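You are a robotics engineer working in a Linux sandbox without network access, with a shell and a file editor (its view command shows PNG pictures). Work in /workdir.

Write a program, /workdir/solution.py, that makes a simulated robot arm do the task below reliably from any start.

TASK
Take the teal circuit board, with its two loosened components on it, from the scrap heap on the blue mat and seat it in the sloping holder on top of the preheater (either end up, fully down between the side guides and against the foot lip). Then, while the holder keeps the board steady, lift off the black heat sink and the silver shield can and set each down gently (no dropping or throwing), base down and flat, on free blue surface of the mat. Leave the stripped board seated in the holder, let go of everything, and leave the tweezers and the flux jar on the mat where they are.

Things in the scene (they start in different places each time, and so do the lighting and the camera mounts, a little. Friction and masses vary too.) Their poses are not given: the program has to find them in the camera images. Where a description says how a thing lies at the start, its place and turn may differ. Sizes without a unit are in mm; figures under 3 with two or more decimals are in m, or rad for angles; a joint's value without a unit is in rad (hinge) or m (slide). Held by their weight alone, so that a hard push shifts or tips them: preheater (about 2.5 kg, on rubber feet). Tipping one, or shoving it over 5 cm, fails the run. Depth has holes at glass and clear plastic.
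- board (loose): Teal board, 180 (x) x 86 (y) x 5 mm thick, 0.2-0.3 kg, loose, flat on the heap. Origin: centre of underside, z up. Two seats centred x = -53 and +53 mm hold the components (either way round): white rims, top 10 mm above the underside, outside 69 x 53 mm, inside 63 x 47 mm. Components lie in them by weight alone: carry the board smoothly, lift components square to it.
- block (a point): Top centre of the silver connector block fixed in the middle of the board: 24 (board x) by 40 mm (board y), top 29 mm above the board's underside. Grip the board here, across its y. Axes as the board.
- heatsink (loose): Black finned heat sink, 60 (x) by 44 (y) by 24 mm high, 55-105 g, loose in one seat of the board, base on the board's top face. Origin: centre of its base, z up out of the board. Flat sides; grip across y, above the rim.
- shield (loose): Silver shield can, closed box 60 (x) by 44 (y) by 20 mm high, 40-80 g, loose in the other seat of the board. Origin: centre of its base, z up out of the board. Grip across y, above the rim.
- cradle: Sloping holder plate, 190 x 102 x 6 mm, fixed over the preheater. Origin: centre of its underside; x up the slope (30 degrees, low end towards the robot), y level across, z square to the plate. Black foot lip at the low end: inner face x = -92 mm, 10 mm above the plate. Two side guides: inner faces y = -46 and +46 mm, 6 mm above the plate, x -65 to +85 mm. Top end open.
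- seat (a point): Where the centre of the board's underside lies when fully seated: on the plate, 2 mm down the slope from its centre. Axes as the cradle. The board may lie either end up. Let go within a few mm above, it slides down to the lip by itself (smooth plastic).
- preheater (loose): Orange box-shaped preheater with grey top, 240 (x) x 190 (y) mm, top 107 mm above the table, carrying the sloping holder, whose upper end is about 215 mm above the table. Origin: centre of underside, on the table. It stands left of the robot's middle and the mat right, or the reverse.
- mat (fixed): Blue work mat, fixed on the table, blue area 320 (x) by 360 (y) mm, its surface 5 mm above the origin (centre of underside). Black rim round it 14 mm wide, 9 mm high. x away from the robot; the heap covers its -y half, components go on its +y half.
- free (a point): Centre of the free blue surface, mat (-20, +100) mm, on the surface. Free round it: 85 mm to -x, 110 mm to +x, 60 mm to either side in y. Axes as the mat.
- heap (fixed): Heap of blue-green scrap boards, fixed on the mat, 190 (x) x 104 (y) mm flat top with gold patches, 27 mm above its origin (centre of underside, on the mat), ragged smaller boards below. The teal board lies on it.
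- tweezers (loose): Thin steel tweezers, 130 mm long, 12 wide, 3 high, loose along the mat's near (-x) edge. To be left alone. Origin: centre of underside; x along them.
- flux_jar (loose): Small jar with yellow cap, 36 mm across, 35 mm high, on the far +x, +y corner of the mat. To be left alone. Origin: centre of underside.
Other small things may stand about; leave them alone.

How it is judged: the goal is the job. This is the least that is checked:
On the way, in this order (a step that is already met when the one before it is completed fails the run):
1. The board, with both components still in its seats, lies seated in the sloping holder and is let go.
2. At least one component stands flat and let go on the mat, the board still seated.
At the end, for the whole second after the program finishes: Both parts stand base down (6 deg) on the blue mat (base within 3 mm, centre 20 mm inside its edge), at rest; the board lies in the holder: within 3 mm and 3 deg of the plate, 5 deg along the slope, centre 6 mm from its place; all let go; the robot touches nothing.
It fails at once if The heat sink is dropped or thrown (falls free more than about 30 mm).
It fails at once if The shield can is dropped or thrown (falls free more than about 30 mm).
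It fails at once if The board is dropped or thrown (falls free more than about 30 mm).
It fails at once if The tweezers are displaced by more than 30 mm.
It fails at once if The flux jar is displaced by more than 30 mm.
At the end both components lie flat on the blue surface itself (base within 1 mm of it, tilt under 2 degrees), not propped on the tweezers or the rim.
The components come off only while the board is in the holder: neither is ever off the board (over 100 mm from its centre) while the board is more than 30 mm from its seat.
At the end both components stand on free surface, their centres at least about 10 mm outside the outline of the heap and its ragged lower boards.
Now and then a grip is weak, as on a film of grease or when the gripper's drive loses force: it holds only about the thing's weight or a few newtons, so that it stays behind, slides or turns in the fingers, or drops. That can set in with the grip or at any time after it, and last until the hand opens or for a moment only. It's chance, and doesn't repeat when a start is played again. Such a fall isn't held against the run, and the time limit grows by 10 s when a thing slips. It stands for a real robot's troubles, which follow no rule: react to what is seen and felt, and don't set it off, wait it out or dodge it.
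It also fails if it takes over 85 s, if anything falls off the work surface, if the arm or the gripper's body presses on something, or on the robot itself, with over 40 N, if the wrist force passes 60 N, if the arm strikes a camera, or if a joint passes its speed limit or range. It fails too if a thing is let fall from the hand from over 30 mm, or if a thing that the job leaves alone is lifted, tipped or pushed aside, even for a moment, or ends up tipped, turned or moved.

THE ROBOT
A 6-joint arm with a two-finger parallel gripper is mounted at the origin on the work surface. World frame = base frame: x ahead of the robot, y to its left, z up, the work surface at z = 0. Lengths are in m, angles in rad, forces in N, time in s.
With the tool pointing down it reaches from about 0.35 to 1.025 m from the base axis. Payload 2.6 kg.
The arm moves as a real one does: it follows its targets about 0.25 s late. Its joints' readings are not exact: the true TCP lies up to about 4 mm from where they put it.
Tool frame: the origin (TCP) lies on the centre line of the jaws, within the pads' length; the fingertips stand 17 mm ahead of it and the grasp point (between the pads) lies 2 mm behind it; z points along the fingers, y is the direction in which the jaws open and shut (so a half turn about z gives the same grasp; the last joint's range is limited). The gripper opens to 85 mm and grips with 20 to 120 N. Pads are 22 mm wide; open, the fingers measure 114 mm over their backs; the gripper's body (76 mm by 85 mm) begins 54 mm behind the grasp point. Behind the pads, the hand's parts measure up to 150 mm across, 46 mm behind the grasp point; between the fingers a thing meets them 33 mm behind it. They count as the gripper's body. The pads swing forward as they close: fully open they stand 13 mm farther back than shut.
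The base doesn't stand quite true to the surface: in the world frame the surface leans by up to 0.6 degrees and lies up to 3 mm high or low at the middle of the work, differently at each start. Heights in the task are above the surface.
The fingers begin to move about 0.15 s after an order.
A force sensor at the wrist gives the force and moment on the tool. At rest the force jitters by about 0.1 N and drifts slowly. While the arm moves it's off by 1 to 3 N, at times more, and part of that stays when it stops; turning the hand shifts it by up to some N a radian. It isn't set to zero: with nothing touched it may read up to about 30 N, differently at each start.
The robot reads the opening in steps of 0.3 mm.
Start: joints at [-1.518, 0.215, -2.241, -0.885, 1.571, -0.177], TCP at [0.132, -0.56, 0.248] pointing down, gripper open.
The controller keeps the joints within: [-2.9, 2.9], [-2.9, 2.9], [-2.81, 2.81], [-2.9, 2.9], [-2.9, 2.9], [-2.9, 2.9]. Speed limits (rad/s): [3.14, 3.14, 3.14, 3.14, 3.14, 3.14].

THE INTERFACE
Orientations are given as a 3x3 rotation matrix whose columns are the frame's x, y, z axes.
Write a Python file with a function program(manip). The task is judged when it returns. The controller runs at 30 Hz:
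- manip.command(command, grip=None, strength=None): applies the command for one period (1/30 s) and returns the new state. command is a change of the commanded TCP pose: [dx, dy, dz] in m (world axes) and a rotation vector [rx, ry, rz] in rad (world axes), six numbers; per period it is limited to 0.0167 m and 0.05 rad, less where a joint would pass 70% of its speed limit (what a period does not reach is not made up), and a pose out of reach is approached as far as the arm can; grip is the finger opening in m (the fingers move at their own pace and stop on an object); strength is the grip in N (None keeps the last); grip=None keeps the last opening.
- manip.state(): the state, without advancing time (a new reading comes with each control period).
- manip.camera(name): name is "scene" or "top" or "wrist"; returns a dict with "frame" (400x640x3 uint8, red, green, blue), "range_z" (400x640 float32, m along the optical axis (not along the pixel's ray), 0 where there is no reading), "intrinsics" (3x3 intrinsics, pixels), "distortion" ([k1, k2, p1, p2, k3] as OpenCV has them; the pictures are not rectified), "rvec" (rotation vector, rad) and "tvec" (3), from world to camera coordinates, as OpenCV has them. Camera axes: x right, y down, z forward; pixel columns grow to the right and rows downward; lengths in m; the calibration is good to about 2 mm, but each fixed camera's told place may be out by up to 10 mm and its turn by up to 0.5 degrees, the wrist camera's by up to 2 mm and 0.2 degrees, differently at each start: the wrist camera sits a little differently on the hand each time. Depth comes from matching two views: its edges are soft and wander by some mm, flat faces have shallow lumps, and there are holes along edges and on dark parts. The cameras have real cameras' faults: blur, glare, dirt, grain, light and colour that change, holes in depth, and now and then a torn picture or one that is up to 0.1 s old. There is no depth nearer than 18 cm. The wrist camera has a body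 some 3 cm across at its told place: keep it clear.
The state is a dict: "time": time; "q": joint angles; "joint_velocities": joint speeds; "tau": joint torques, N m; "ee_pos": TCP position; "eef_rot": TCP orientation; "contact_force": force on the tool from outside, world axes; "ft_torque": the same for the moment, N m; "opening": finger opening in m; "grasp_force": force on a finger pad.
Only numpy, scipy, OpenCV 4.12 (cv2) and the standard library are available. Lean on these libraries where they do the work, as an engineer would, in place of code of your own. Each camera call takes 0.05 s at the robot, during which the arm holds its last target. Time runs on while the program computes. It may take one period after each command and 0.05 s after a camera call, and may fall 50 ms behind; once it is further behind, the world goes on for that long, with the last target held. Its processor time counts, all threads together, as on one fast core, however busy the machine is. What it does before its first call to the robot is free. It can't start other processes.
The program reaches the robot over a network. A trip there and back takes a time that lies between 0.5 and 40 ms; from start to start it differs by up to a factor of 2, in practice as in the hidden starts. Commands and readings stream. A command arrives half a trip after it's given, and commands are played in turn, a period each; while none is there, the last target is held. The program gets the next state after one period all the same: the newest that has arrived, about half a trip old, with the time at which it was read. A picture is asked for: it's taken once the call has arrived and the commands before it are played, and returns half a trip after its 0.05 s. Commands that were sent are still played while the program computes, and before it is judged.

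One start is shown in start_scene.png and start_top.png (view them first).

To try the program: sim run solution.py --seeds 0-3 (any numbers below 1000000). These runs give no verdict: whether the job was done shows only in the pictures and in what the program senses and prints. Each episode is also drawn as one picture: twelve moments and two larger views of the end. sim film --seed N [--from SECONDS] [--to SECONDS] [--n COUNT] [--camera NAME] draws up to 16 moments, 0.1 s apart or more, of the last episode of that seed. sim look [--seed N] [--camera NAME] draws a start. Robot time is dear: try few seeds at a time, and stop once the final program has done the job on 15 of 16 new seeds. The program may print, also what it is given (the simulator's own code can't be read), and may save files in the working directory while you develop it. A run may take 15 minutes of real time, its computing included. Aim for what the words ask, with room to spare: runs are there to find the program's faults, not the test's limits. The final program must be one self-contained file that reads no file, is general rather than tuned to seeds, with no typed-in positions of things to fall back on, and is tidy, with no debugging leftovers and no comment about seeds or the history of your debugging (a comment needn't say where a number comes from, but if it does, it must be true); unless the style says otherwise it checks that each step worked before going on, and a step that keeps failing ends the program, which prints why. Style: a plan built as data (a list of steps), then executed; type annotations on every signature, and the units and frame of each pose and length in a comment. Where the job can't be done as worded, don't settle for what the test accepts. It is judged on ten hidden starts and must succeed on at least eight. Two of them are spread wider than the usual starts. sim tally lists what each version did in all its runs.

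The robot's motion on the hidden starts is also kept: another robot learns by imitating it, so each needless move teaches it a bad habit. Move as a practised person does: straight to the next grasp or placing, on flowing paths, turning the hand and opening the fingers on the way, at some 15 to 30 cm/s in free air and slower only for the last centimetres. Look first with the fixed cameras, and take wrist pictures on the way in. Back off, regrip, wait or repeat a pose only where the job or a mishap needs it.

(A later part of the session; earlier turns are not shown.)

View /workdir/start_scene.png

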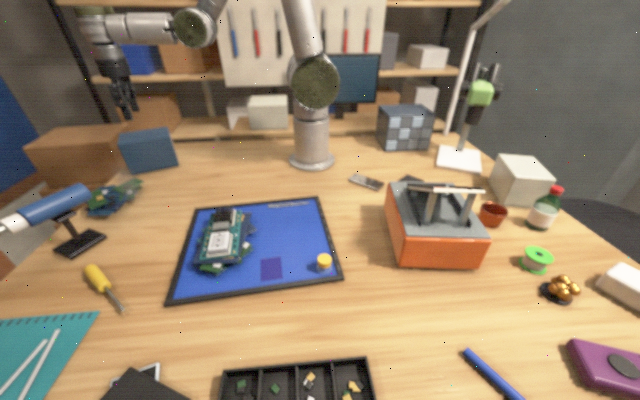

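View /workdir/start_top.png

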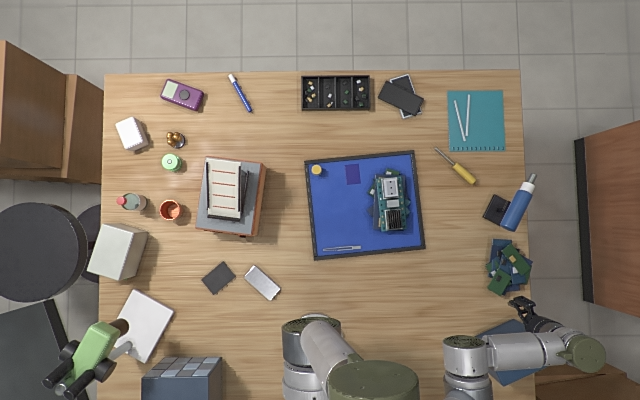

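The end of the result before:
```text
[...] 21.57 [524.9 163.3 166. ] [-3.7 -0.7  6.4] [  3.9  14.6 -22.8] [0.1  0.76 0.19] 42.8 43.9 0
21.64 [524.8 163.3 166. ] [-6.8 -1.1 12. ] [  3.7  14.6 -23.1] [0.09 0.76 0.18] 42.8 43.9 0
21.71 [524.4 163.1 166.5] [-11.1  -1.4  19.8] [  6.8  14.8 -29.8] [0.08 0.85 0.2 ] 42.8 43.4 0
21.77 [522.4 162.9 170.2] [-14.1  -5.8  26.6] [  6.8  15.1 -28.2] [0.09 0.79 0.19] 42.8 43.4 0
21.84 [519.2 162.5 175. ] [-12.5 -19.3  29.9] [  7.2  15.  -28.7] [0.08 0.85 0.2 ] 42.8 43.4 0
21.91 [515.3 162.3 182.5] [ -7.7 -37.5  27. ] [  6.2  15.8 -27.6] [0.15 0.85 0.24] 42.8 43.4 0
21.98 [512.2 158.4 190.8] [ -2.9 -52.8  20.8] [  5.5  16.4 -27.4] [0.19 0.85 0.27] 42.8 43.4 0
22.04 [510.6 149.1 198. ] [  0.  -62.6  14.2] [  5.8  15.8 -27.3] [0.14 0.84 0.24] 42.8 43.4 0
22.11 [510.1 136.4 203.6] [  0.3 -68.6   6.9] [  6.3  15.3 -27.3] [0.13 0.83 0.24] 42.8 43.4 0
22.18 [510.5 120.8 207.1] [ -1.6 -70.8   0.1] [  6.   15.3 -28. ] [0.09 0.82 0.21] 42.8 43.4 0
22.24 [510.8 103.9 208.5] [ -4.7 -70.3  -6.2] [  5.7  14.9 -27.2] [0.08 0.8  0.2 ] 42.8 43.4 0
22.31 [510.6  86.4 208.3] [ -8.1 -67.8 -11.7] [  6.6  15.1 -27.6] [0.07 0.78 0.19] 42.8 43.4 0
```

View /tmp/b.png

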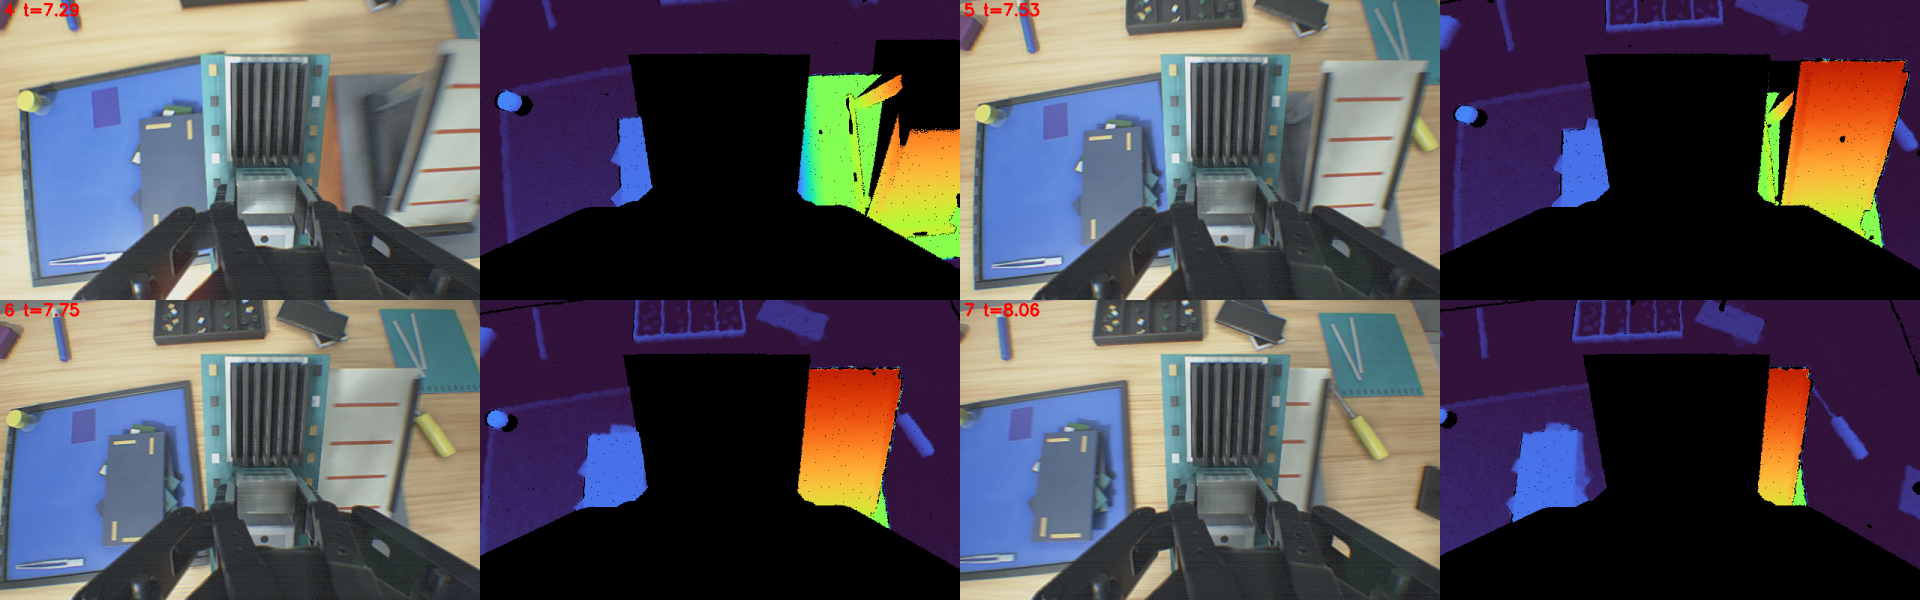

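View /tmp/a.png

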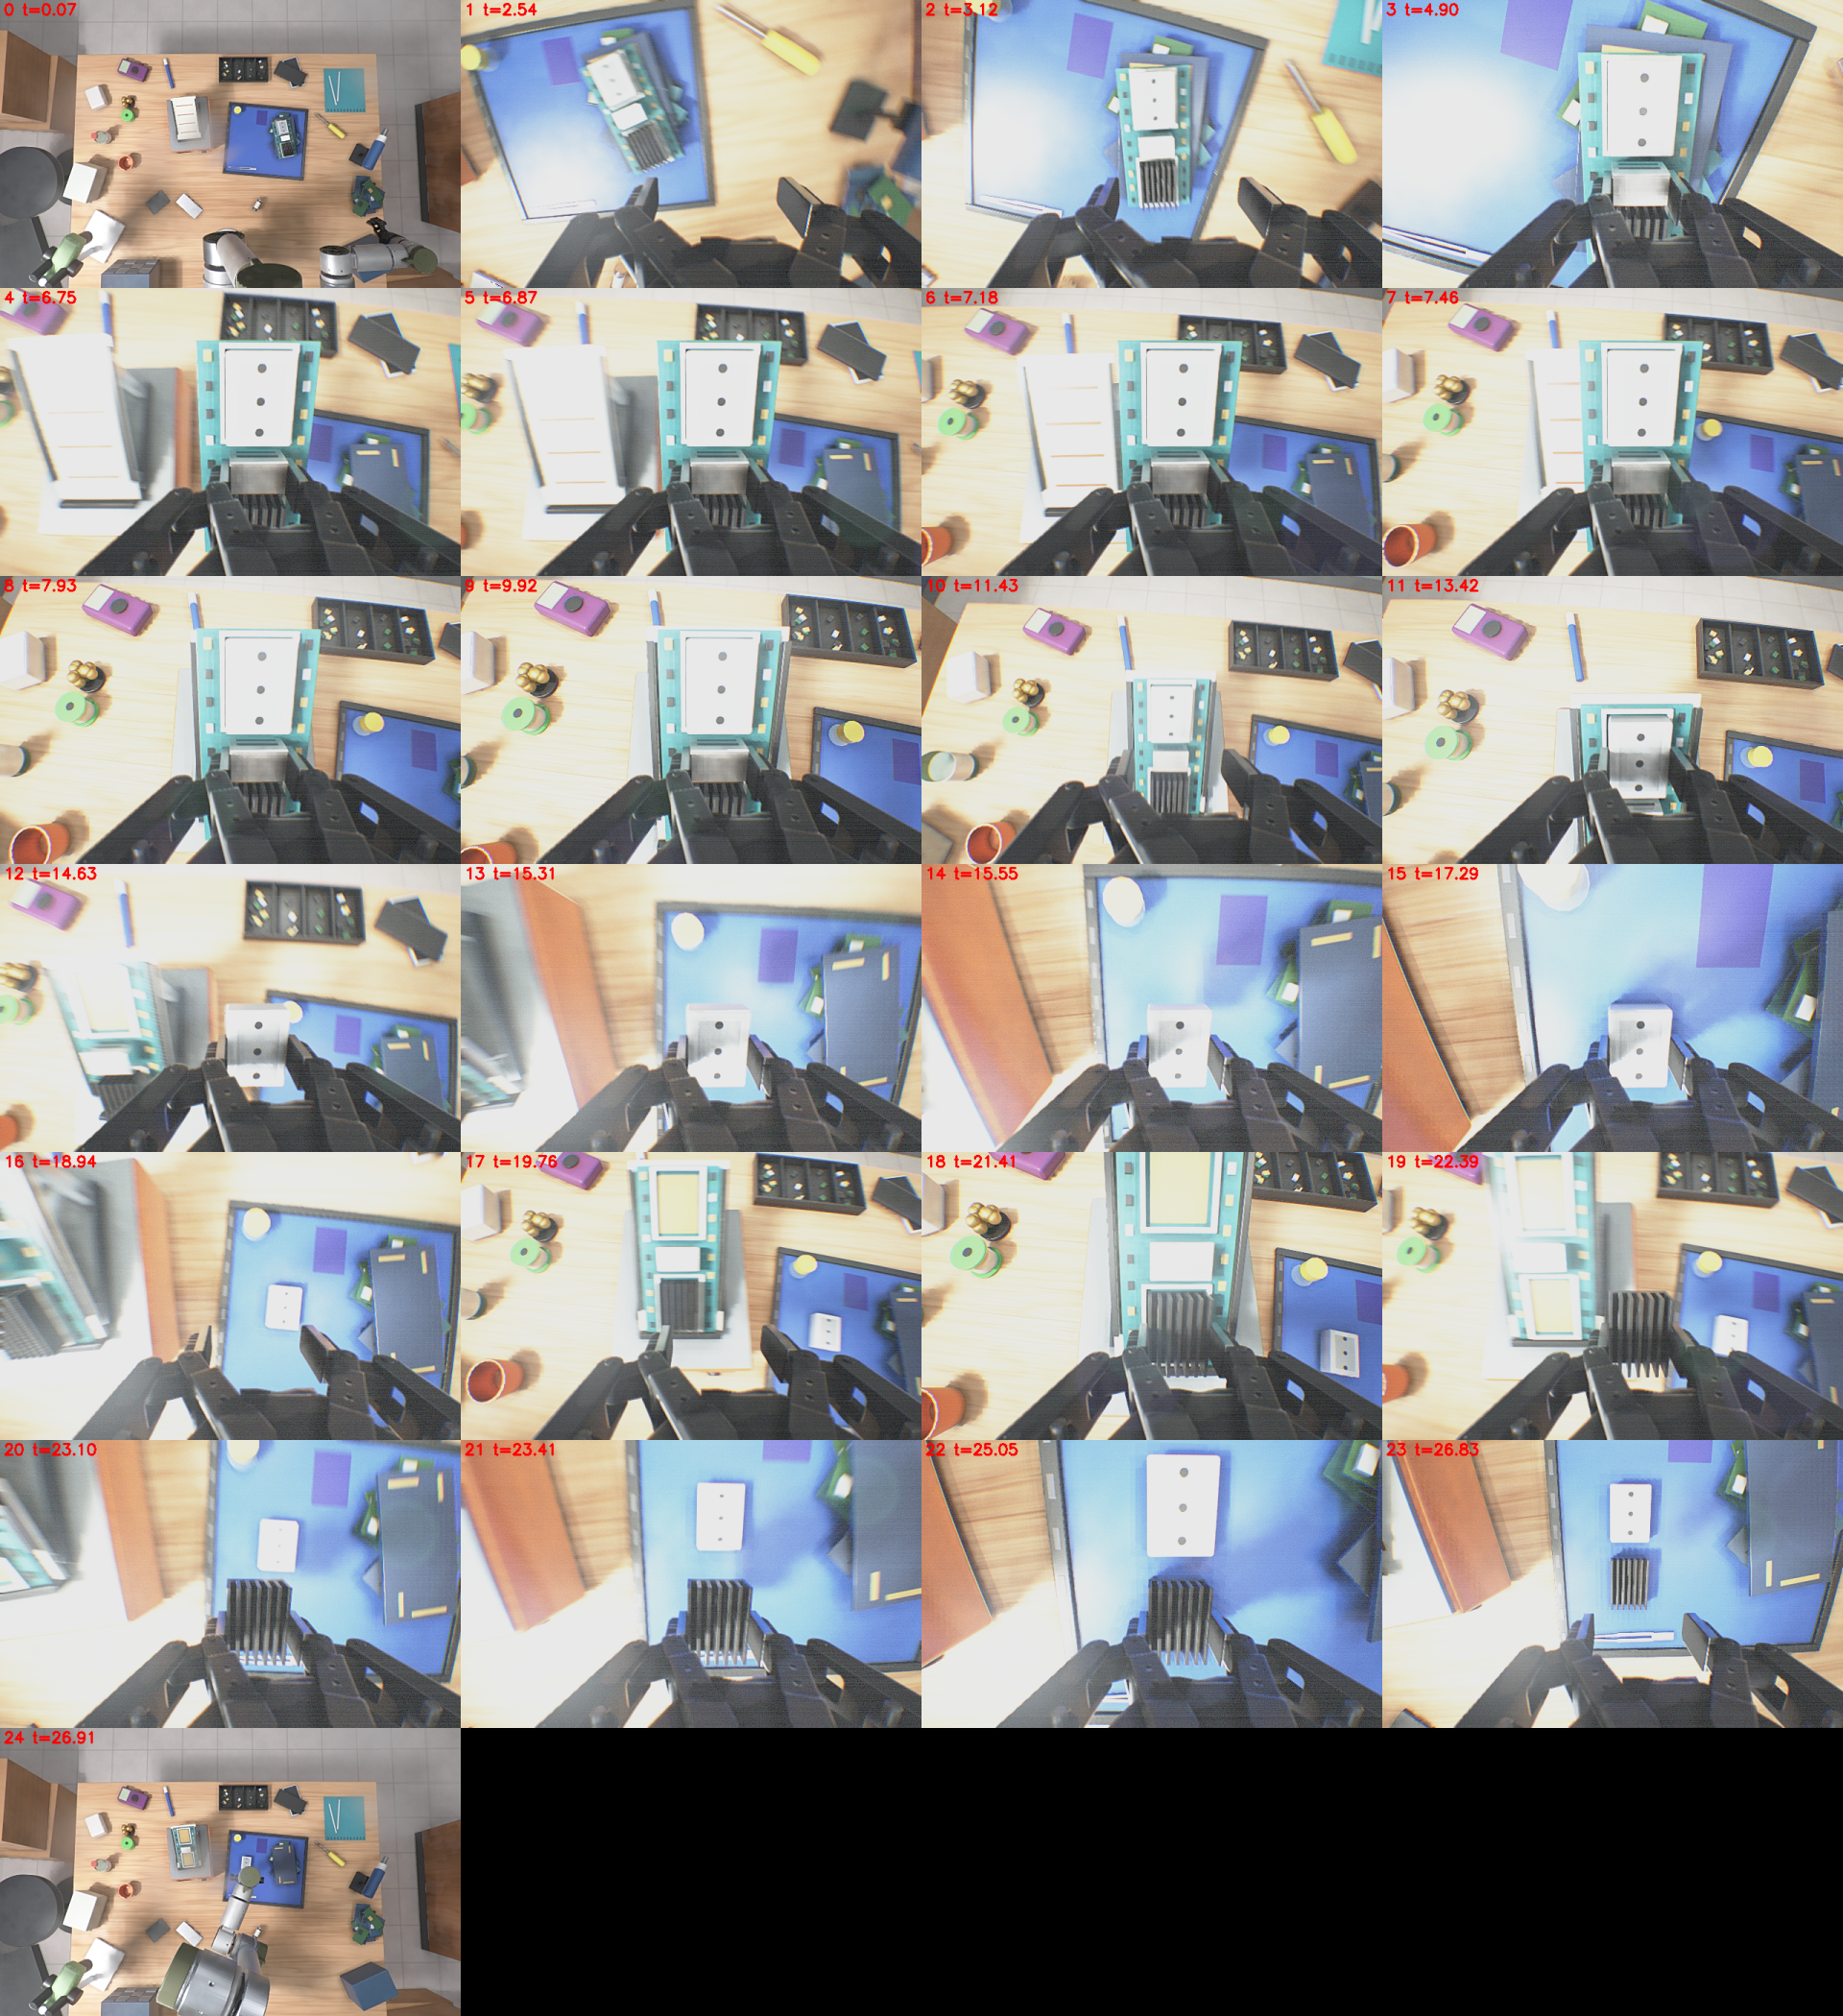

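```bash
cd /workdir; cat > solution.py <<'E'
"""Seat a circuit board in a sloping holder, then move its two components to the mat.

Units are m, rad, N and s; only the relief tables are in mm. A pose is a 4x4 matrix,
in the world frame unless its comment names another. Things have z up out of their base.
The hand frame is the tool frame turned over: origin at the TCP, z up the wrist,
x towards the wrist camera, y along the jaws' travel.

The top camera gives rough poses, the wrist camera refines them on the way in,
and the wrist force ends each setting down. The job itself is the list PLAN at the end.
"""
from __future__ import annotations

from collections import Counter, deque
from dataclasses import dataclass, field
from functools import lru_cache
from itertools import product
from typing import Any, Callable, Sequence

import cv2
import numpy as np
from numpy.linalg import inv, norm
from scipy.optimize import brentq, least_squares
from scipy.spatial.transform import Rotation

cv2.setNumThreads(0)

Array = np.ndarray
Pose = np.ndarray
Box = tuple[float, float, float, float, float, float]


class Mishap(Exception):
    """A step did not work; the thing it concerns has to be fetched again."""

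    def __init__(self, reason: str, thing: str | None = None) -> None:
        super().__init__(reason)
        self.thing = thing


# ---------------------------------------------------------------- geometry

def pose(x: float = 0, y: float = 0, z: float = 0,
         yaw: float = 0, pitch: float = 0, roll: float = 0) -> Pose:
    """Pose from a shift (m) and turns about z, then y, then x (rad)."""
    result = np.eye(4)
    result[:3, :3] = Rotation.from_euler("ZYX", [yaw, pitch, roll]).as_matrix()
    result[:3, 3] = x, y, z
    return result


def coordinates(frame: Pose) -> Array:
    """The six arguments of pose() that give this pose."""
    return np.r_[frame[:3, 3], Rotation.from_matrix(frame[:3, :3]).as_euler("ZYX")]


def transform(frame: Pose, points: Array) -> Array:
    """Points given in `frame` (m), expressed in its parent frame."""
    return points @ frame[:3, :3].T + frame[:3, 3]


def shifted(frame: Pose, shift: Array) -> Pose:
    """The pose moved by `shift` (m, parent frame)."""
    result = frame.copy()
    result[:3, 3] += shift
    return result


def distance(a: Pose, b: Pose) -> float:
    """Distance between two origins, m."""
    return float(norm(a[:3, 3] - b[:3, 3]))


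def angle(a: Array, b: Array) -> float:
    """Angle between two unit vectors, rad."""
    return float(np.arccos(np.clip(a @ b, -1, 1)))


def agree(a: Pose, b: Pose) -> bool:
    """Whether two measurements are the same to 3 mm and 0.03 rad."""
    return distance(a, b) < 0.003 and norm(coordinates(inv(a) @ b)[3:]) < 0.03


# ---------------------------------------------------------------- shapes of the things

class Relief:
    """A thing as seen from above: a height and a weight for each mm of its own xy plane.

    `boxes` are (x0, x1, y0, y1, height, weight), lengths in mm, painted in order.
    Whatever lies lower than `floor` (mm) counts as lying at `floor`.
    """

    def __init__(self, boxes: Sequence[Box], floor: float, blur: float = 1.2) -> None:
        table = np.array(boxes, float)
        self.centre = np.ceil(abs(table[:, :4]).reshape(-1, 2, 2).max((0, 2))) + 4  # map cells
        x, y = np.meshgrid(*(np.arange(-n, n + 1) for n in self.centre))
        height, weight = np.full(x.shape, table[0, 4]), np.zeros(x.shape)
        for x0, x1, y0, y1, top, trust in table:
            cover = (np.clip(np.minimum(x - x0, x1 - x) + 0.5, 0, 1)
                     * np.clip(np.minimum(y - y0, y1 - y) + 0.5, 0, 1))
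            height += cover * (top - height)
            weight += cover * (trust - weight)
        height = cv2.GaussianBlur(height, (0, 0), blur)
        slope_y, slope_x = np.gradient(height)
        self.maps = np.dstack([height / 1000, weight, slope_x, slope_y]).astype(np.float32)
        self.half = self.centre / 1000                # m, half extent in x and y
        self.floor = floor / 1000                     # m
        self.ceiling = table[:, 4].max() / 1000 + 0.004  # m

    def at(self, xy: Array) -> Array:
        """Height (m), weight and the two slopes at a 2-D array of places (m, own frame)."""
        return cv2.remap(self.maps, (xy * 1000 + self.centre).astype(np.float32), None, cv2.INTER_LINEAR)


SLOPE = np.pi / 6                                    # rad, of the holder
PLATE = pose(z=0.165, pitch=-SLOPE)                  # centre of the holder's top face, preheater frame
SEATED = pose(x=-0.002)                              # the seated board, plate frame
SEATS = {"upper": pose(0.053, 0, 0.005),             # a component's base, board frame
         "lower": pose(-0.053, 0, 0.005)}
SPOTS = {"upper": pose(0.022, 0.1),                  # on the free surface, frame of the mat's top face
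         "lower": pose(-0.062, 0.1)}
HEAP_TOP = pose(y=-0.085, z=0.027)                   # middle of the heap's half, frame of the mat's top face
SINK_HEIGHT, SHIELD_HEIGHT = 24, 20                  # mm

HOLDER = Relief([(-55, 103, -58, 58, -3, 0.3), (-92, 95, -51, 51, 0, 1), (-98, -92, -51, 51, 10, 1),
                 (-65, 85, -51, -46, 6, 1), (-65, 85, 46, 51, 6, 1)], floor=-3)
ROUGH_PREHEATER = Relief([(-140, 140, -115, 115, 60, 0.5), (-120, 120, -95, 95, 107, 1)]
                         + [(x - 3, x + 3, -51, 51, 165 + x * np.tan(SLOPE), 1) for x in range(-80, 81, 5)],
                         floor=60, blur=3)
ROUGH_BOARD = Relief([(-125, 125, -85, 85, -22, 0.3), (-110, 110, -70, 70, -12, 0.2),
                      (-95, 95, -52, 52, 2, 1), (-83, 83, -22, 22, 24, 1)], floor=-30, blur=4)
# The mat is matched by colour: its "heights" are +1 for blue and -1 for anything else.
ROUGH_MAT = Relief([(-195, 195, -215, 215, -1000, 1), (-160, 160, -180, 180, 1000, 1),
                    (-130, 130, -150, -20, 1000, 0.1)], floor=-1000, blur=3)


@lru_cache
def board_relief(upper: int, lower: int) -> Relief:
    """The board with components of these heights (mm, 0 for none) in its +x and -x seats."""
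    boxes = [(-89, 89, -41, 41, 5, 1), (-12, 12, -20, 20, 29, 1)]
    for x, height in ((53, upper), (-53, lower)):
        boxes += [(x - 34.5, x + 34.5, -26.5, 26.5, 10, 1), (x - 31.5, x + 31.5, -23.5, 23.5, 5, 1),
                  (x - 30, x + 30, -22, 22, 5 + height, 1)]
        if height == SINK_HEIGHT:
            boxes.append((x - 28, x + 28, -20, 20, 5 + height, 0.1))  # depth among fins is poor
    return Relief(boxes, floor=-5)


@lru_cache
def part_relief(height: int) -> Relief:
    """A component of this height (mm) on its own."""
    return Relief([(-36, 36, -28, 28, height - 8, 0.5), (-30, 30, -22, 22, height, 1)], floor=height - 8)


# ---------------------------------------------------------------- seeing

@lru_cache
def pixel_rays(intrinsics: tuple[float, ...], distortion: tuple[float, ...], rows: int, columns: int) -> Array:
    """Each pixel's ray at unit depth, camera frame."""
    grid = np.dstack(np.meshgrid(np.arange(columns), np.arange(rows))).astype(float)
    xy = cv2.undistortPoints(grid.reshape(-1, 1, 2), np.reshape(intrinsics, (3, 3)), np.array(distortion))
    return np.dstack([xy.reshape(rows, columns, 2), np.ones((rows, columns))]).astype(np.float32)


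class View:
    """One picture with its calibration."""

    def __init__(self, picture: dict[str, Array]) -> None:
        self.rgb, self.depth = picture["frame"], picture["range_z"]
        self.intrinsics, self.distortion = picture["intrinsics"], picture["distortion"]
        self.rays = pixel_rays(tuple(self.intrinsics.ravel()), tuple(self.distortion), *self.depth.shape)
        self.world = pose(*picture["tvec"])          # the world, camera frame
        self.world[:3, :3] = cv2.Rodrigues(picture["rvec"])[0]

    def pixels(self, frame: Pose, points: Array) -> Array:
        """Column and row of points (m, in `frame`); those far out of view stay far out."""
        seen = transform(self.world @ frame, points)
        xy = seen[..., :2] / np.maximum(seen[..., 2:], 1e-3)
        r2 = np.minimum((xy ** 2).sum(-1, keepdims=True), 2.5)
        k1, k2, _, _, k3 = self.distortion
        return xy * (1 + r2 * (k1 + r2 * (k2 + r2 * k3))) * np.diag(self.intrinsics)[:2] + self.intrinsics[:2, 2]

    def points(self, frame: Pose, half: Sequence[float], floor: float = -np.inf) -> tuple[Array, Array]:
        """Measured points (m, in `frame`) within +-half (m) in x and y, and their colours.

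        A ray that ends below z = floor is cut off there: it shows where nothing is.
        """
        corners = np.array(list(product((-half[0], 0, half[0]), (-half[1], 0, half[1]), (-0.03, 0.06))))
        pixels = np.clip(self.pixels(frame, corners), 0, self.depth.shape[::-1]).astype(int)
        (left, top), (right, bottom) = pixels.min(0), pixels.max(0)
        window = np.s_[top:bottom, left:right]
        valid = self.depth[window] > 0
        camera = inv(self.world @ frame).astype(np.float32)
        points = transform(camera, self.rays[window][valid] * self.depth[window][valid][:, None])
        eye, low = camera[:3, 3], points[:, 2] < floor
        points[low] = eye + (points[low] - eye) * ((floor - 1e-5 - eye[2]) / (points[low, 2:] - eye[2]))
        inside = (abs(points[:, 0]) < half[0]) & (abs(points[:, 1]) < half[1])
        return points[inside], self.rgb[window][valid][inside]

    def without_fins(self) -> View:
        """This view with narrow gaps in depth closed, so that the heat sink has a flat top."""
        result = object.__new__(View)
        result.__dict__.update(self.__dict__)
        closed = cv2.morphologyEx(np.where(self.depth > 0, self.depth, np.float32(9)), cv2.MORPH_OPEN,
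                                  np.ones((9, 9), np.uint8))
        result.depth = np.where(closed < 9, closed, np.float32(0))
        return result


def cells(points: Array, half: Array, cell: float) -> tuple[Array, Array]:
    """Flat index of each point in a grid of 2 * half + 1 cells of `cell` m, and which points are in it."""
    index = np.rint(points[:, :2] / cell).astype(int)
    inside = (abs(index[:, 0]) <= half[0]) & (abs(index[:, 1]) <= half[1])
    return ((index[:, 1] + half[1]) * (2 * half[0] + 1) + index[:, 0] + half[0])[inside], inside


def fit_plane(points: Array, bands: Sequence[float]) -> Pose:
    """The nearly level plane that most points lie on, in their frame; `bands` (m) narrow in on it."""
    design = np.c_[points[:, :2], np.ones(len(points))]
    plane = np.array([0, 0, np.median(points[:, 2])])
    for band in bands:
        near = abs(design @ plane - points[:, 2]) < band
        plane = np.linalg.lstsq(design[near], points[near, 2], rcond=None)[0]
    return pose(z=plane[2], pitch=-np.arctan(plane[0]), roll=np.arctan(plane[1]))


def search(points: Array, relief: Relief, reach: Sequence[float], turn: int,
           cell: float, tolerance: float) -> tuple[Pose, float]:
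    """Best place of a relief within +-reach (m) and +-turn (degrees), in the points' frame.

    Also gives the score: 1 if all of it is seen and fits, 0 if it is off by `tolerance` (m).
    """
    turns = [pose(yaw=yaw) for yaw in np.radians(np.arange(-turn, turn + 1, 3))]
    size = np.ceil(np.max([abs(t[:2, :2]) @ relief.half for t in turns], 0) / cell).astype(int)
    half = size + np.ceil(np.array(reach) / cell).astype(int)
    index, inside = cells(points, half, cell)
    heights = np.clip(points[inside, 2], relief.floor, relief.ceiling) / tolerance
    shape = 2 * half[::-1] + 1
    count = np.bincount(index, minlength=shape.prod()).reshape(shape)
    mean = np.bincount(index, heights, shape.prod()).reshape(shape) / np.maximum(count, 1)
    # Correlating these channels sums the squared differences over the cells that have a reading.
    image = np.dstack([mean ** 2, mean, count > 0]).astype(np.float32)
    grid = np.dstack(np.meshgrid(*(np.arange(-n, n + 1) * cell for n in size)))
    found = []
    for turned in turns:
        model = relief.at(grid @ turned[:2, :2])
        height, weight = model[..., 0] / tolerance, model[..., 1] / model[..., 1].sum()
        template = np.dstack([weight, -2 * weight * height, weight * (height ** 2 - 1)])
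        cost, _, corner, _ = cv2.minMaxLoc(cv2.matchTemplate(image, template, cv2.TM_CCORR))
        found.append((pose(*(corner + size - half) * cell) @ turned, -cost))
    return max(found, key=lambda entry: entry[1])


def align(points: Array, relief: Relief, bands: Sequence[float]) -> tuple[Pose, float]:
    """Robust six-axis fit of a relief, in the points' frame, and the share of them within 3 mm of it."""
    points = points[::1 + len(points) // 7000]
    fit = np.eye(4)
    for band in bands:
        local = transform(inv(fit), points)
        height, weight, slope_x, slope_y = relief.at(local[None, :, :2])[0].T
        above = points[:, 2] > relief.floor
        scale = 1 / np.sqrt(1 + slope_x ** 2 + slope_y ** 2)
        error = (np.where(above, local[:, 2], relief.floor) - height) * scale
        normal = np.c_[-slope_x, -slope_y, above] * scale[:, None]
        jacobian = np.c_[normal, np.cross(local, normal)]
        weighted = jacobian.T * (weight / (1 + (error / band) ** 2) ** 2)
        step = np.linalg.solve(weighted @ jacobian + np.diag([1, 1, 1, 0.005, 0.005, 0.005]), weighted @ error)
        fit = fit @ pose(*step[:3], *step[:2:-1])
    return fit, float(weight[abs(error) < 0.003].sum() / max(weight.sum(), 1))


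def locate(view: View, guess: Pose, relief: Relief, reach: float = 0.012, turn: int = 6) -> Pose | None:
    """Pose of a thing within `reach` (m) and `turn` (degrees) of a guess, if the wrist view shows it."""
    points, _ = view.points(guess, relief.half * 0.7)
    if len(points) < 200:
        return None
    points = points[::1 + len(points) // 2000]
    rise = points[:, 2] - relief.at(points[None, :, :2])[0, :, 0]
    if (abs(rise) < 0.012).sum() < 50:
        return None
    guess = guess @ pose(z=np.median(rise[abs(rise) < 0.012]))
    points, _ = view.points(guess, relief.half + reach, relief.floor)
    place, score = search(points, relief, (reach, reach), turn, 0.003, (relief.ceiling - relief.floor) / 2.5)
    if score < 0.2:
        return None
    guess = guess @ place
    for bands in ((0.006, 0.004, 0.003, 0.002), (0.002, 0.0015, 0.0015)):
        points, _ = view.points(guess, relief.half, relief.floor)
        if len(points) < 200:
            return None
        fit, share = align(points, relief, bands)
        guess = guess @ fit
    return guess if share > 0.85 else None


def seat_is_empty(view: View, seat: Pose) -> bool:
    """Whether the board's bare face shows in this seat."""
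    points, _ = view.points(seat, (0.024, 0.016))
    return len(points) > 100 and np.mean(points[:, 2] < 0.003) > 0.7


# The outline of the board's top face where the wrist camera sees it in the hand:
# points (m, board frame) on the two long edges and the far end, and their outward normals.
OUTLINE = np.array([(x, side * 0.043, 0.005) for side in (-1, 1) for x in np.linspace(0.02, 0.086, 16)]
                   + [(0.09, side * y, 0.005) for side in (-1, 1) for y in np.linspace(0.029, 0.04, 5)])
OUTWARD = np.repeat([(0, -1, 0), (0, 1, 0), (1, 0, 0)], (16, 16, 10), axis=0)
PIVOT = pose(z=0.02)                                 # middle of the pads on the block, board frame


def sample(image: Array, pixels: Array) -> Array:
    """Values of an image at a 2-D array of (column, row) places."""
    return cv2.remap(image, pixels.astype(np.float32), None, cv2.INTER_LINEAR, borderMode=cv2.BORDER_REPLICATE)


def fit_outline(view: View, teal: Array, guess: Pose) -> Pose | None:
    """The board's pose from the edges of its teal face within a few mm of a guess."""
    start = view.pixels(guess, OUTLINE)
    along = view.pixels(guess, OUTLINE + 0.001 * np.cross((0, 0, 1), OUTWARD)) - start
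    outward = along[:, ::-1] * (-1, 1) / norm(along, axis=1, keepdims=True)
    offsets = np.arange(-9, 9.1, 0.25)               # pixels
    fall = -np.gradient(sample(teal, start[:, None] + offsets[:, None] * outward[:, None]), offsets, axis=1)
    edge = start + offsets[fall.argmax(1), None] * outward
    spread = np.array([0.004, 0.003, 0.004, 0.005, 0.03, 0.005])  # m and rad: how far the guess may be out

    def moved(change: Array) -> Pose:
        return guess @ PIVOT @ pose(*change * spread) @ inv(PIVOT)

    def errors(change: Array) -> Array:
        return np.r_[((view.pixels(moved(change), OUTLINE) - edge) * outward).sum(1), 0.7 * change]

    fit = least_squares(errors, np.zeros(6), loss="cauchy", f_scale=0.8, max_nfev=12, ftol=1e-3)
    good = (abs(fit.fun[:len(OUTLINE)]) < 1.3) & (fall.max(1) > 1)
    return moved(fit.x) if min(part.mean() for part in np.split(good, (16, 32))) > 0.55 else None


def locate_held_board(view: View, guess: Pose) -> Pose | None:
    """Pose of the board in the fingers, too near for depth; it may have slid or turned there."""
    teal = cv2.GaussianBlur(cv2.transform(view.rgb.astype(np.float32), np.array([[-0.75, 1, -0.25]])), (0, 0), 1.2)
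    found = fit_outline(view, teal, guess)
    if found is not None:
        return found
    slides = np.array(list(product(np.arange(-0.012, 0.013, 0.003), [0], np.arange(-0.018, 0.004, 0.003))))
    candidates = []
    for pitch in np.radians(np.arange(-45, 46, 3)):
        turned = PIVOT @ pose(pitch=pitch) @ inv(PIVOT)
        inner, outer = (sample(teal, view.pixels(guess, transform(turned, OUTLINE + d * OUTWARD) + slides[:, None]))
                        for d in (-0.002, 0.002))
        scores = np.tanh((inner - outer) / 25).sum(1)
        candidates.append((scores.max(), guess @ pose(*slides[scores.argmax()]) @ turned))
    found = fit_outline(view, teal, max(candidates, key=lambda entry: entry[0])[1])
    return None if found is None else fit_outline(view, teal, found)


# ---------------------------------------------------------------- the arm

PERIOD = 1 / 30                                      # s
START = (0.132, -0.56, 0.248)                        # m, the commanded TCP at the start, pointing down
TURN_OVER = pose(roll=np.pi)                         # the tool, hand frame
SHOULDER, UPPER_ARM, FOREARM = 0.3252, 0.4438, 0.374  # m, link lengths
WRIST_SIDE, WRIST_LINK, WRIST_TO_TCP = 0.1016, 0.2344, 0.221  # m
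JOINT_RANGE = np.array([2.85, 2.85, 2.775, 2.84, 2.85, 2.85])  # rad, short of the controller's limits
LAST_LINK = np.array([[0, 0, 1], [1, 0, 0], [0, 1, 0]])  # the last link's axes, hand frame
CRUISE, CREEP = 0.28, 0.012                          # m/s, in free air and when feeling for a surface
ACCELERATION = 0.7                                   # m/s^2
BUMP_FORCE, TOUCH_FORCE = 25.0, 2.5                  # N


def joints(hand: Pose) -> tuple[Array, float]:
    """Joint angles for a hand pose, and how far (m) the forearm's end stands out from the base axis."""
    wrist = hand[:3, 3] + WRIST_TO_TCP * hand[:3, 2]
    radius = max(np.hypot(*wrist[:2]), WRIST_SIDE)
    base = np.arctan2(wrist[1], wrist[0]) - np.arcsin(WRIST_SIDE / radius)
    tilt, swing, spin = Rotation.from_matrix(pose(yaw=-base)[:3, :3] @ hand[:3, :3] @ LAST_LINK).as_euler("YZY")
    out = np.sqrt(radius ** 2 - WRIST_SIDE ** 2) - WRIST_LINK * np.sin(tilt)
    up = wrist[2] - SHOULDER - WRIST_LINK * np.cos(tilt)
    fold = np.arccos(np.clip((out ** 2 + up ** 2 - UPPER_ARM ** 2 - FOREARM ** 2) / (2 * UPPER_ARM * FOREARM), -1, 1))
    lift = np.arctan2(out, up) - np.arctan2(FOREARM * np.sin(fold), UPPER_ARM + FOREARM * np.cos(fold))
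    return np.array([base, lift, -fold, tilt - lift - fold, swing, -spin]), out


def room(hand: Pose) -> float:
    """Positive if the arm takes this pose without folding onto its joint limits or its base."""
    angles, out = joints(hand)
    return min((JOINT_RANGE - abs(angles))[1:4].min(), 3 * (out - 0.14))


def with_room(hand: Pose) -> Pose:
    """The pose, moved outward and upward, parallel to the holder's slope, until the arm has room."""
    if room(hand) >= 0:
        return hand
    away = np.r_[np.cos(SLOPE) * hand[:2, 3] / norm(hand[:2, 3]), np.sin(SLOPE)]
    return shifted(hand, away * brentq(lambda d: room(shifted(hand, away * d)), 0, 0.45, xtol=1e-4))


def to_polar(hand: Pose) -> Array:
    """Radius, bearing and height about the base axis (m, rad, m), then yaw, pitch and roll (rad)."""
    x, y, *rest = coordinates(hand)
    return np.array([np.hypot(x, y), np.arctan2(y, x), *rest])


def from_polar(polar: Array) -> Pose:
    """The inverse of to_polar()."""
    return pose(polar[0] * np.cos(polar[1]), polar[0] * np.sin(polar[1]), *polar[2:])


def smooth_path(corners: Sequence[Pose], leave_speed: float, arrive_speed: float) -> Array:
    """Polar targets, one per period, on a curve that rounds the corners; the speeds (m/s) hold at its ends."""
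    corner = np.array([to_polar(c) for c in corners])
    metric = np.array([1, corner[:, 0].mean(), 1, 0.22, 0.22, 0.22])  # m for a unit of each coordinate
    legs = norm(np.diff(corner, axis=0) * metric, axis=1) + 1e-9
    u = np.linspace(0, 1, 30)[:, None]
    pieces = [corner[:1]]
    for i in range(1, len(corner) - 1):
        enter = corner[i] + (corner[i - 1] - corner[i]) * min(0.5, 1.5 * legs[i] / legs[i - 1])
        leave = corner[i] + (corner[i + 1] - corner[i]) * min(0.5, 1.5 * legs[i - 1] / legs[i])
        pieces.append((1 - u) ** 2 * enter + 2 * u * (1 - u) * corner[i] + u ** 2 * leave)
    curve = np.vstack(pieces + [corner[-1:]])
    arc = np.r_[0, np.cumsum(norm(np.diff(curve, axis=0) * metric, axis=1))]
    s = np.linspace(0, arc[-1], 400)                 # m along the curve
    speed = np.full(len(s), CRUISE)
    for travelled, slow in ((s, leave_speed), (s[::-1], arrive_speed)):
        speed = np.minimum(speed, np.sqrt(CREEP ** 2 + 2 * ACCELERATION * travelled))
        speed = np.minimum(speed, np.sqrt(slow ** 2 + 2 * ACCELERATION * np.maximum(travelled - 0.012, 0)))
    time = np.r_[0, np.cumsum(2 * s[1] / (speed[1:] + speed[:-1]))]
    reached = np.interp(np.arange(1, time[-1] // PERIOD + 2) * PERIOD, time, s)
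    return np.column_stack([np.interp(reached, arc, values) for values in curve.T])


class Arm:
    """Follows a path one period at a time, watching the grip and the wrist force."""

    def __init__(self, manip: Any) -> None:
        self.manip = manip
        self.state = manip.state()
        self.target = pose(*START, yaw=coordinates(self.hand)[3])  # the commanded hand pose
        self.opening: float | None = None            # m, ordered
        self.strength: float | None = None           # N, ordered
        self.held_width = 0.0                        # m between the pads; 0 with nothing held
        self.unloaded = self.state["contact_force"]  # N, what the sensor reads in free air
        self.wrenches: deque[Array] = deque(maxlen=14)  # the latest forces (N) and moments (N m)
        self.halt(self.target)

    @property
    def hand(self) -> Pose:
        """The measured hand pose."""
        tool = np.eye(4)
        tool[:3, :3], tool[:3, 3] = self.state["eef_rot"], self.state["ee_pos"]
        return tool @ TURN_OVER

    @property
    def moving(self) -> bool:
        """Whether some of the path is still to be commanded."""
        return len(self.path) > 0 or abs(self.correction - self.applied).max() > 3e-4

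    def look(self, camera: str = "wrist") -> View:
        """Take a picture."""
        return View(self.manip.camera(camera))

    def halt(self, hand: Pose) -> None:
        """Drop the path and make for this pose."""
        self.path: deque[Array] = deque()
        self.end = to_polar(hand)
        self.correction, self.applied = np.zeros(6), np.zeros(6)  # polar offsets to the path

    def start(self, corners: Sequence[Pose], leave_speed: float = CRUISE, arrive_speed: float = CRUISE) -> None:
        """Set off round these corners to the last one."""
        self.halt(corners[-1])
        self.path.extend(smooth_path([self.target, *map(with_room, corners)], leave_speed, arrive_speed))

    def redirect(self, goal: Pose) -> None:
        """Bend the rest of the path towards a corrected goal."""
        self.correction = to_polar(goal) - self.end

    def step(self) -> None:
        """Command one period, in a step that the controller will not cut short."""
        self.applied += 0.25 * (self.correction - self.applied)
        wanted = with_room(from_polar((self.path.popleft() if self.path else self.end) + self.applied))
        shift = wanted[:3, 3] - self.target[:3, 3]
        turn = Rotation.from_matrix(wanted[:3, :3] @ self.target[:3, :3].T).as_rotvec()
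        swing = abs(joints(wanted)[0] - joints(self.target)[0]).max()
        share = 1 / max(1, norm(shift) / 0.016, norm(turn) / 0.048, swing / 0.058)
        self.target = shifted(self.target, share * shift)
        self.target[:3, :3] = Rotation.from_rotvec(share * turn).as_matrix() @ self.target[:3, :3]
        self.state = self.manip.command(share * np.r_[shift, turn], self.opening, self.strength)
        self.wrenches.append(np.r_[self.state["contact_force"], self.state["ft_torque"]])

    def run(self, until: Callable[[], bool], patience: float = 1.5) -> bool:
        """Go on until the condition holds (True), or for `patience` s past the path's end (False)."""
        while not until():
            patience -= 0 if self.moving else PERIOD
            if patience < 0:
                return False
            self.step()
            if self.state["opening"] < self.held_width - 0.007:
                raise Mishap("it slipped out of the fingers")
            force = self.state["contact_force"] - self.unloaded
            if norm(force) > BUMP_FORCE and force @ (self.target - self.hand)[:3, 3] < 0:
                self.halt(shifted(self.hand, 0.004 * force / norm(force)))
                self.wait(0.3)
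                raise Mishap("the hand ran into something")
        return True

    def wait(self, seconds: float) -> None:
        """Let the arm catch up for this long."""
        for _ in range(round(seconds / PERIOD)):
            self.step()

    def come_within(self, goal: Pose, radius: float) -> bool:
        """Go on until the hand is within `radius` (m) of the goal."""
        return self.run(lambda: distance(self.hand, goal) < radius)

    def go(self, corners: Sequence[Pose]) -> None:
        """Move round these corners and come to rest at the last one."""
        self.start(corners)
        self.run(lambda: not self.moving and distance(self.hand, self.target) < 0.003)

    def feel_down(self, goal: Pose, up: Array) -> tuple[float, Array]:
        """Finish the path, then creep against `up` until the held thing touches, at most 4 mm past the goal.

        Gives the height above the goal (m) and the change in force and moment (N, N m, world axes).
        """
        def height() -> float:
            return float((self.hand - goal)[:3, 3] @ up)

        def change() -> Array:
            return self.wrenches[-1] - np.median(list(self.wrenches)[:-4], axis=0)

        self.run(lambda: height() < 0.035)
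        while height() > -0.004:
            if not self.path:
                creep = to_polar(shifted(self.target, -CREEP * PERIOD * up)) - to_polar(self.target)
                self.end = self.end + creep
            self.step()
            if self.state["opening"] < self.held_width - 0.007:
                raise Mishap("it slipped out of the fingers")
            if change()[:3] @ up > TOUCH_FORCE:
                before, touched = self.wrenches[-1] - change(), height()
                self.halt(shifted(self.target, ((self.hand - self.target)[:3, 3] @ up + 0.0015) * up))
                if abs(touched) > 0.0025:
                    self.wait(0.15)                  # a real contact stays, a jolt of the sensor passes
                felt = self.wrenches[-1] - before
                if felt[:3] @ up > TOUCH_FORCE:
                    return touched, felt
            elif (self.target - goal)[:3, 3] @ up < -0.012:
                break
        self.halt(self.hand)
        return height(), np.zeros(6)

    def grip(self, width: float, strength: float) -> None:
        """Close on a thing `width` m wide with `strength` N."""
        self.opening, self.strength = 0.0, strength
        self.run(lambda: self.state["opening"] < width + 0.002, patience=1)
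        self.wait(0.1)
        if not width - 0.006 < self.state["opening"] < width + 0.003:
            raise Mishap("the fingers did not close on it")
        self.held_width = self.state["opening"]

    def release(self, opening: float) -> None:
        """Open to `opening` m, returning once the pads are clear of what they held."""
        clear = min(self.state["opening"] + 0.004, opening - 0.001)
        self.opening, self.held_width = opening, 0.0
        for _ in range(30):
            if self.state["opening"] > clear:
                break
            self.step()


# ---------------------------------------------------------------- what is known

@dataclass
class Thing:
    """The board, or one of the two components."""
    name: str
    width: float                                     # m, across its y, where it is gripped
    tip_height: float                                # m, of the fingertips above its base
    strength: float                                  # N
    height: int = 0                                  # mm, of a component
    pose: Pose = field(default_factory=pose)         # where it was last known to lie
    grasp: Pose = field(default_factory=pose)        # the hand when it holds it, thing frame
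    on_board: bool = False                           # a component that lies in its seat
    lost: bool = False                               # it has to be looked for
    done: bool = False                               # it has been seen where it belongs


class Job:
    """The arm and all that has been measured."""

    def __init__(self, manip: Any) -> None:
        self.arm = Arm(manip)
        self.board = Thing("board", width=0.04, tip_height=0.0095, strength=80)
        self.parts = {seat: Thing(seat, width=0.044, tip_height=0.0075, strength=35, on_board=True) for seat in SEATS}
        self.things = {"board": self.board, **self.parts}
        self.mat, self.holder = pose(), pose()       # centres of their top faces
        self.scenery = np.empty((0, 3))              # m, world: points on everything as it stood at the start
        self.registered = False                      # the top camera's poses are tied to the wrist camera's
        self.off_centre = 0.0                        # m, hand y at which the wrist camera sees a centred thing

    def board_shape(self) -> Relief:
        """The board with the components that it still carries."""
        return board_relief(*(part.height * part.on_board for part in self.parts.values()))

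    def set_board(self, board: Pose) -> None:
        """Note the board's pose and with it those of the components on it."""
        self.board.pose = board
        for seat, part in self.parts.items():
            if part.on_board:
                part.pose = board @ SEATS[seat]

    def destination(self, thing: Thing) -> Pose:
        """Where a thing belongs."""
        return self.holder @ SEATED if thing is self.board else self.mat @ SPOTS[thing.name]

    def hand_at(self, thing: Thing, place: Pose, lift: float = 0) -> Pose:
        """The hand's pose with the thing `lift` m above `place`."""
        return place @ pose(z=lift) @ thing.grasp


# ---------------------------------------------------------------- choosing grasps and routes

TIP = 0.0148                                         # m, fingertips below the TCP when closed on these things
PLAY = 0.02                                          # m, by which the jaws are wider than a thing they pass
CLEAR_HEIGHT = 0.29                                  # m, world z at which the hand passes over the holder


def leaning_grasp(thing: Thing, lean: float) -> Pose:
    """The hand (thing frame), leaning by `lean` rad about the jaws' axis, its lowest pad corner at tip height."""
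    return pose(-0.008 * np.sin(lean), 0, thing.tip_height + 0.011 * abs(np.sin(lean)), pitch=lean) @ pose(z=TIP)


def choose_grasp(job: Job, thing: Thing) -> None:
    """Grip square if the arm has room both to take and to place the thing, else lean as little as needed."""
    for lean in np.radians(np.arange(0, 46, 3)):
        thing.grasp = pose(y=job.off_centre) @ leaning_grasp(thing, lean)
        ends = product((thing.pose, job.destination(thing)), (0, 0.03))
        if all(room(job.hand_at(thing, place, lift)) > 0.015 for place, lift in ends):
            return
    raise Mishap("the arm cannot reach it")


def route(job: Job, leave: Pose, arrive: Pose, berth: float = 0.125) -> list[Pose]:
    """Corners from one hand pose to another, entering and leaving the holder `berth` m to its side."""
    ends = [inv(job.holder) @ leave, inv(job.holder) @ arrive]
    sides = [0 if abs(end[1, 3]) < 0.1 else np.sign(end[1, 3]) for end in ends]
    above = [side == 0 and end[2, 3] > 0.03 and abs(end[0, 3]) < 0.12 for side, end in zip(sides, ends)]
    between = []
    if sides[0] * sides[1] < 0:
        for share, side in ((0.35, sides[0]), (0.65, sides[1])):
            x, y, _ = transform(job.holder, np.array([-0.02, 0.08 * side, 0]))
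            between.append(pose(x, y, CLEAR_HEIGHT, *((1 - share) * to_polar(leave) + share * to_polar(arrive))[3:]))
    elif distance(leave, arrive) > 0.08:
        for i, hand in enumerate((leave, arrive)):
            if above[i] and sides[1 - i]:
                aside = sides[1 - i] * min(berth, abs(ends[1 - i][1, 3])) - ends[i][1, 3]
                between.append(shifted(hand, aside * job.holder[:3, 1]))
            elif sides[i] == 0 and not above[i]:
                between.append(shifted(hand, np.array([0, 0, max(0, CLEAR_HEIGHT - hand[2, 3])])))
    return [leave, *between, arrive]


# ---------------------------------------------------------------- the steps

def survey(job: Job, _: Thing) -> None:
    """Find the mat, the board and the holder roughly, in the top camera's picture."""
    view = job.arm.look("top")
    ahead = pose(x=0.55)                             # the middle of the arm's reach
    points = view.points(ahead, (0.45, 0.7))[0]
    level = points[(abs(points[:, 0]) < 0.3) & (abs(points[:, 1]) < 0.5) & (abs(points[:, 2]) < 0.035)]
    table = ahead @ fit_plane(level[::7], (0.015, 0.008, 0.005, 0.004))
    points, colours = view.points(table, (0.45, 0.7))
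    blue = np.clip((colours[:, 2].astype(np.float32) - colours[:, 0] - 20) / 20, -1, 1)
    mat, mat_score = search(np.c_[points[:, :2], blue], ROUGH_MAT, (0.22, 0.42), 30, 0.008, 1)
    preheater, preheater_score = search(points, ROUGH_PREHEATER, (0.22, 0.45), 30, 0.008, 0.04)
    job.mat = table @ mat @ pose(z=0.005)
    job.holder = table @ preheater @ PLATE
    heap = job.mat @ HEAP_TOP
    board, board_score = search(view.points(heap, (0.23, 0.23))[0], ROUGH_BOARD, (0.08, 0.08), 45, 0.005, 0.015)
    if min(mat_score, preheater_score, board_score) < 0.4:
        raise Mishap("the top camera does not show the mat, the board and the preheater")
    job.set_board(heap @ board)
    job.scenery = transform(table, points)
    dark, bright = sorted(job.parts.values(), key=lambda part: view.points(part.pose, (0.022, 0.015))[1].sum()
                          / max(1, len(view.points(part.pose, (0.022, 0.015))[1])))
    dark.height, bright.height = SINK_HEIGHT, SHIELD_HEIGHT


def set_off(job: Job, thing: Thing) -> None:
    """Start towards a thing; the following steps look and correct on the way."""
    arm = job.arm
    if thing.lost:
        find_again(job, thing)
    choose_grasp(job, thing)
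    first = not job.registered
    over = job.hand_at(thing, thing.pose, 0.15 if first else 0.09)
    corners = route(job, arm.target if first else arm.target @ pose(z=0.08), over)
    arm.start([*corners[first:], job.hand_at(thing, thing.pose)], arrive_speed=0.06)


def sight(job: Job, thing: Thing, view: View) -> Pose | None:
    """A thing's pose in a wrist view, near where it was last known to lie."""
    if thing is job.board or thing.on_board:
        board = locate(view, job.board.pose, job.board_shape(), *(() if job.registered else (0.03, 9)))
        return board if board is None or thing is job.board else board @ SEATS[thing.name]
    return locate(view.without_fins() if thing.height == SINK_HEIGHT else view, thing.pose, part_relief(thing.height))


def take(job: Job, thing: Thing) -> None:
    """Go on to the thing, once two measurements of its pose agree, and grip it."""
    arm = job.arm
    seen = [thing.pose] if job.registered else []
    for radius in (0.2, 0.125, 0.11, 0.1)[job.registered:]:
        arm.come_within(job.hand_at(thing, thing.pose), radius)
        found = sight(job, thing, arm.look())
        if found is None:
            continue
        if not job.registered:
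            shift = (found - thing.pose)[:3, 3]
            job.mat, job.holder = shifted(job.mat, shift), shifted(job.holder, shift)
            job.scenery = job.scenery + shift
            job.registered = True
        thing.pose = found
        if thing is job.board or thing.on_board:
            job.set_board(found if thing is job.board else found @ inv(SEATS[thing.name]))
        arm.redirect(job.hand_at(thing, found))
        if any(agree(found, earlier) for earlier in seen):
            break
        seen.append(found)
    else:
        raise Mishap("the wrist camera does not show it clearly")
    arm.opening = thing.width + PLAY
    if not arm.come_within(job.hand_at(thing, thing.pose), 0.002):
        raise Mishap("the hand did not arrive")
    arm.grip(thing.width, thing.strength)
    thing.grasp = inv(thing.pose) @ arm.hand
    thing.done = False


def seat(job: Job, board: Thing) -> None:
    """Carry the board to the holder, measuring both on the way, lower it between the guides and let go."""
    arm = job.arm
    gap = np.array([0.003, 0.0])                     # m, plate xy: where it is let go, from the seated place

    def goal(lift: float = 0) -> Pose:
        return job.hand_at(board, job.destination(board) @ pose(*gap), lift)

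    arm.start([*route(job, job.hand_at(board, board.pose, 0.05), goal(0.075), berth=0.17), goal(0.006)], 0.06, 0.05)
    seen = []
    for radius in (0.2, 0.17, 0.145, 0.12, 0.045):
        arm.come_within(goal(), radius)
        view = arm.look()
        holder = locate(view, job.holder, HOLDER, 0.01 if seen else 0.024) if radius > 0.1 else None
        if holder is not None:
            seen.append(coordinates(holder))
            job.holder = pose(*np.median(seen[-3:], axis=0))
        hand = inv(view.world) @ CAMERA_TO_HAND
        held = locate_held_board(view, hand @ inv(board.grasp))
        if held is not None:
            board.grasp = inv(held) @ hand
            job.off_centre = board.grasp[1, 3]
        arm.redirect(goal(0.006))
E
cd dev; cat > t2.py <<'E'
import sys;sys.path.insert(0,'..')
from util import *
import solution as S
from solution import *
import time
np.set_printoptions(suppress=True,linewidth=200)
f=lambda T:None if T is None else (coordinates(T)*[1e3,1e3,1e3,57.3,57.3,57.3]).round(1)
def H(l):
    T=np.eye(4);T[:3,:3]=l['eef_rot'];T[:3,3]=l['ee_pos'];return T@TURN_OVER
def tm(fn,*a):
    t=time.process_time();r=fn(*a);return f(r),round(time.process_time()-t,3)
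for s,C,B in((0,pose(.595,.178,.172,.05,-.52),pose(.5291,-.2708,.0366,.1)),(1,pose(.5,-.262,.16,-.06,-.52),pose(.4894,.0721,.03,-.05))):
    log,p=load(f'../data/r{s}.pkl')
    print(max(abs(joints(H(l))[0]-l['q']).max() for l in log))
    cam=(View(p[3]).world@H(p[3]['st']));print(f(inv(cam)))
    for i in(1,2): print('B',tm(locate,View(p[i]),B,board_relief(*((20,24) if s==0 else (24,20))),.03,9))
    for i in range(3,10):
        v=View(p[i]);h=inv(v.world)@cam
        print(i,'lag',f(inv(H(p[i]['st']))@h)[:3],tm(locate,v,C,HOLDER,.024),tm(lambda g:(lambda r:None if r is None else inv(h)@r)(locate_held_board(v,h@g)),pose(z=-.0255)),tm(lambda g:(lambda r:None if r is None else inv(h)@r)(locate_held_board(v,h@g)),pose(z=-.02,pitch=.3)))
    if s==0:
      for i,T,hh in((16,pose(.53,-.09,.006,-.1),20),(20,pose(.53,-.09,.006,-.1),20),(23,pose(.53,-.09,.006,-.1),20),(23,pose(.45,-.08,.006,-.1),24)):
        v=View(p[i]);print(i,tm(locate,v,T,part_relief(hh)),tm(locate,v.without_fins(),T,part_relief(hh)))
    else:
        v=View(p[16]);T=pose(.526,.241,.005,.1);print(tm(locate,v,T,part_relief(24)),tm(locate,v.without_fins(),T,part_relief(24)))
E
OPENBLAS_NUM_THREADS=1 python3 t2.py
```

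```text
0.00039248198079855356
[ 67.3  18.5 127.  -90.   -0.  164.5]
Traceback (most recent call last):
  File "/workdir/dev/t2.py", line 16, in <module>
    for i in(1,2): print('B',tm(locate,View(p[i]),B,board_relief(*((20,24) if s==0 else (24,20))),.03,9))
                             ~~^^^^^^^^^^^^^^^^^^^^^^^^^^^^^^^^^^^^^^^^^^^^^^^^^^^^^^^^^^^^^^^^^^^^^^^^^
  File "/workdir/dev/t2.py", line 11, in tm
    t=time.process_time();r=fn(*a);return f(r),round(time.process_time()-t,3)
                            ~~^^^^
  File "/workdir/dev/../solution.py", line 282, in locate
    place, score = search(points, relief, (reach, reach), turn, 0.003, (relief.ceiling - relief.floor) / 2.5)
                   ~~~~~~^^^^^^^^^^^^^^^^^^^^^^^^^^^^^^^^^^^^^^^^^^^^^^^^^^^^^^^^^^^^^^^^^^^^^^^^^^^^^^^^^^^^
  File "/workdir/dev/../solution.py", line 248, in search
    cost, _, corner, _ = cv2.minMaxLoc(cv2.matchTemplate(image, template, cv2.TM_CCORR))
                                       ~~~~~~~~~~~~~~~~~^^^^^^^^^^^^^^^^^^^^^^^^^^^^^^^
cv2.error: OpenCV(4.12.0) /io/opencv/modules/imgproc/src/templmatch.cpp:1168: error: (-215:Assertion failed) (depth == CV_8U || depth == CV_32F) && type == _templ.type() && _img.dims() <= 2 in function 'matchTemplate'
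```

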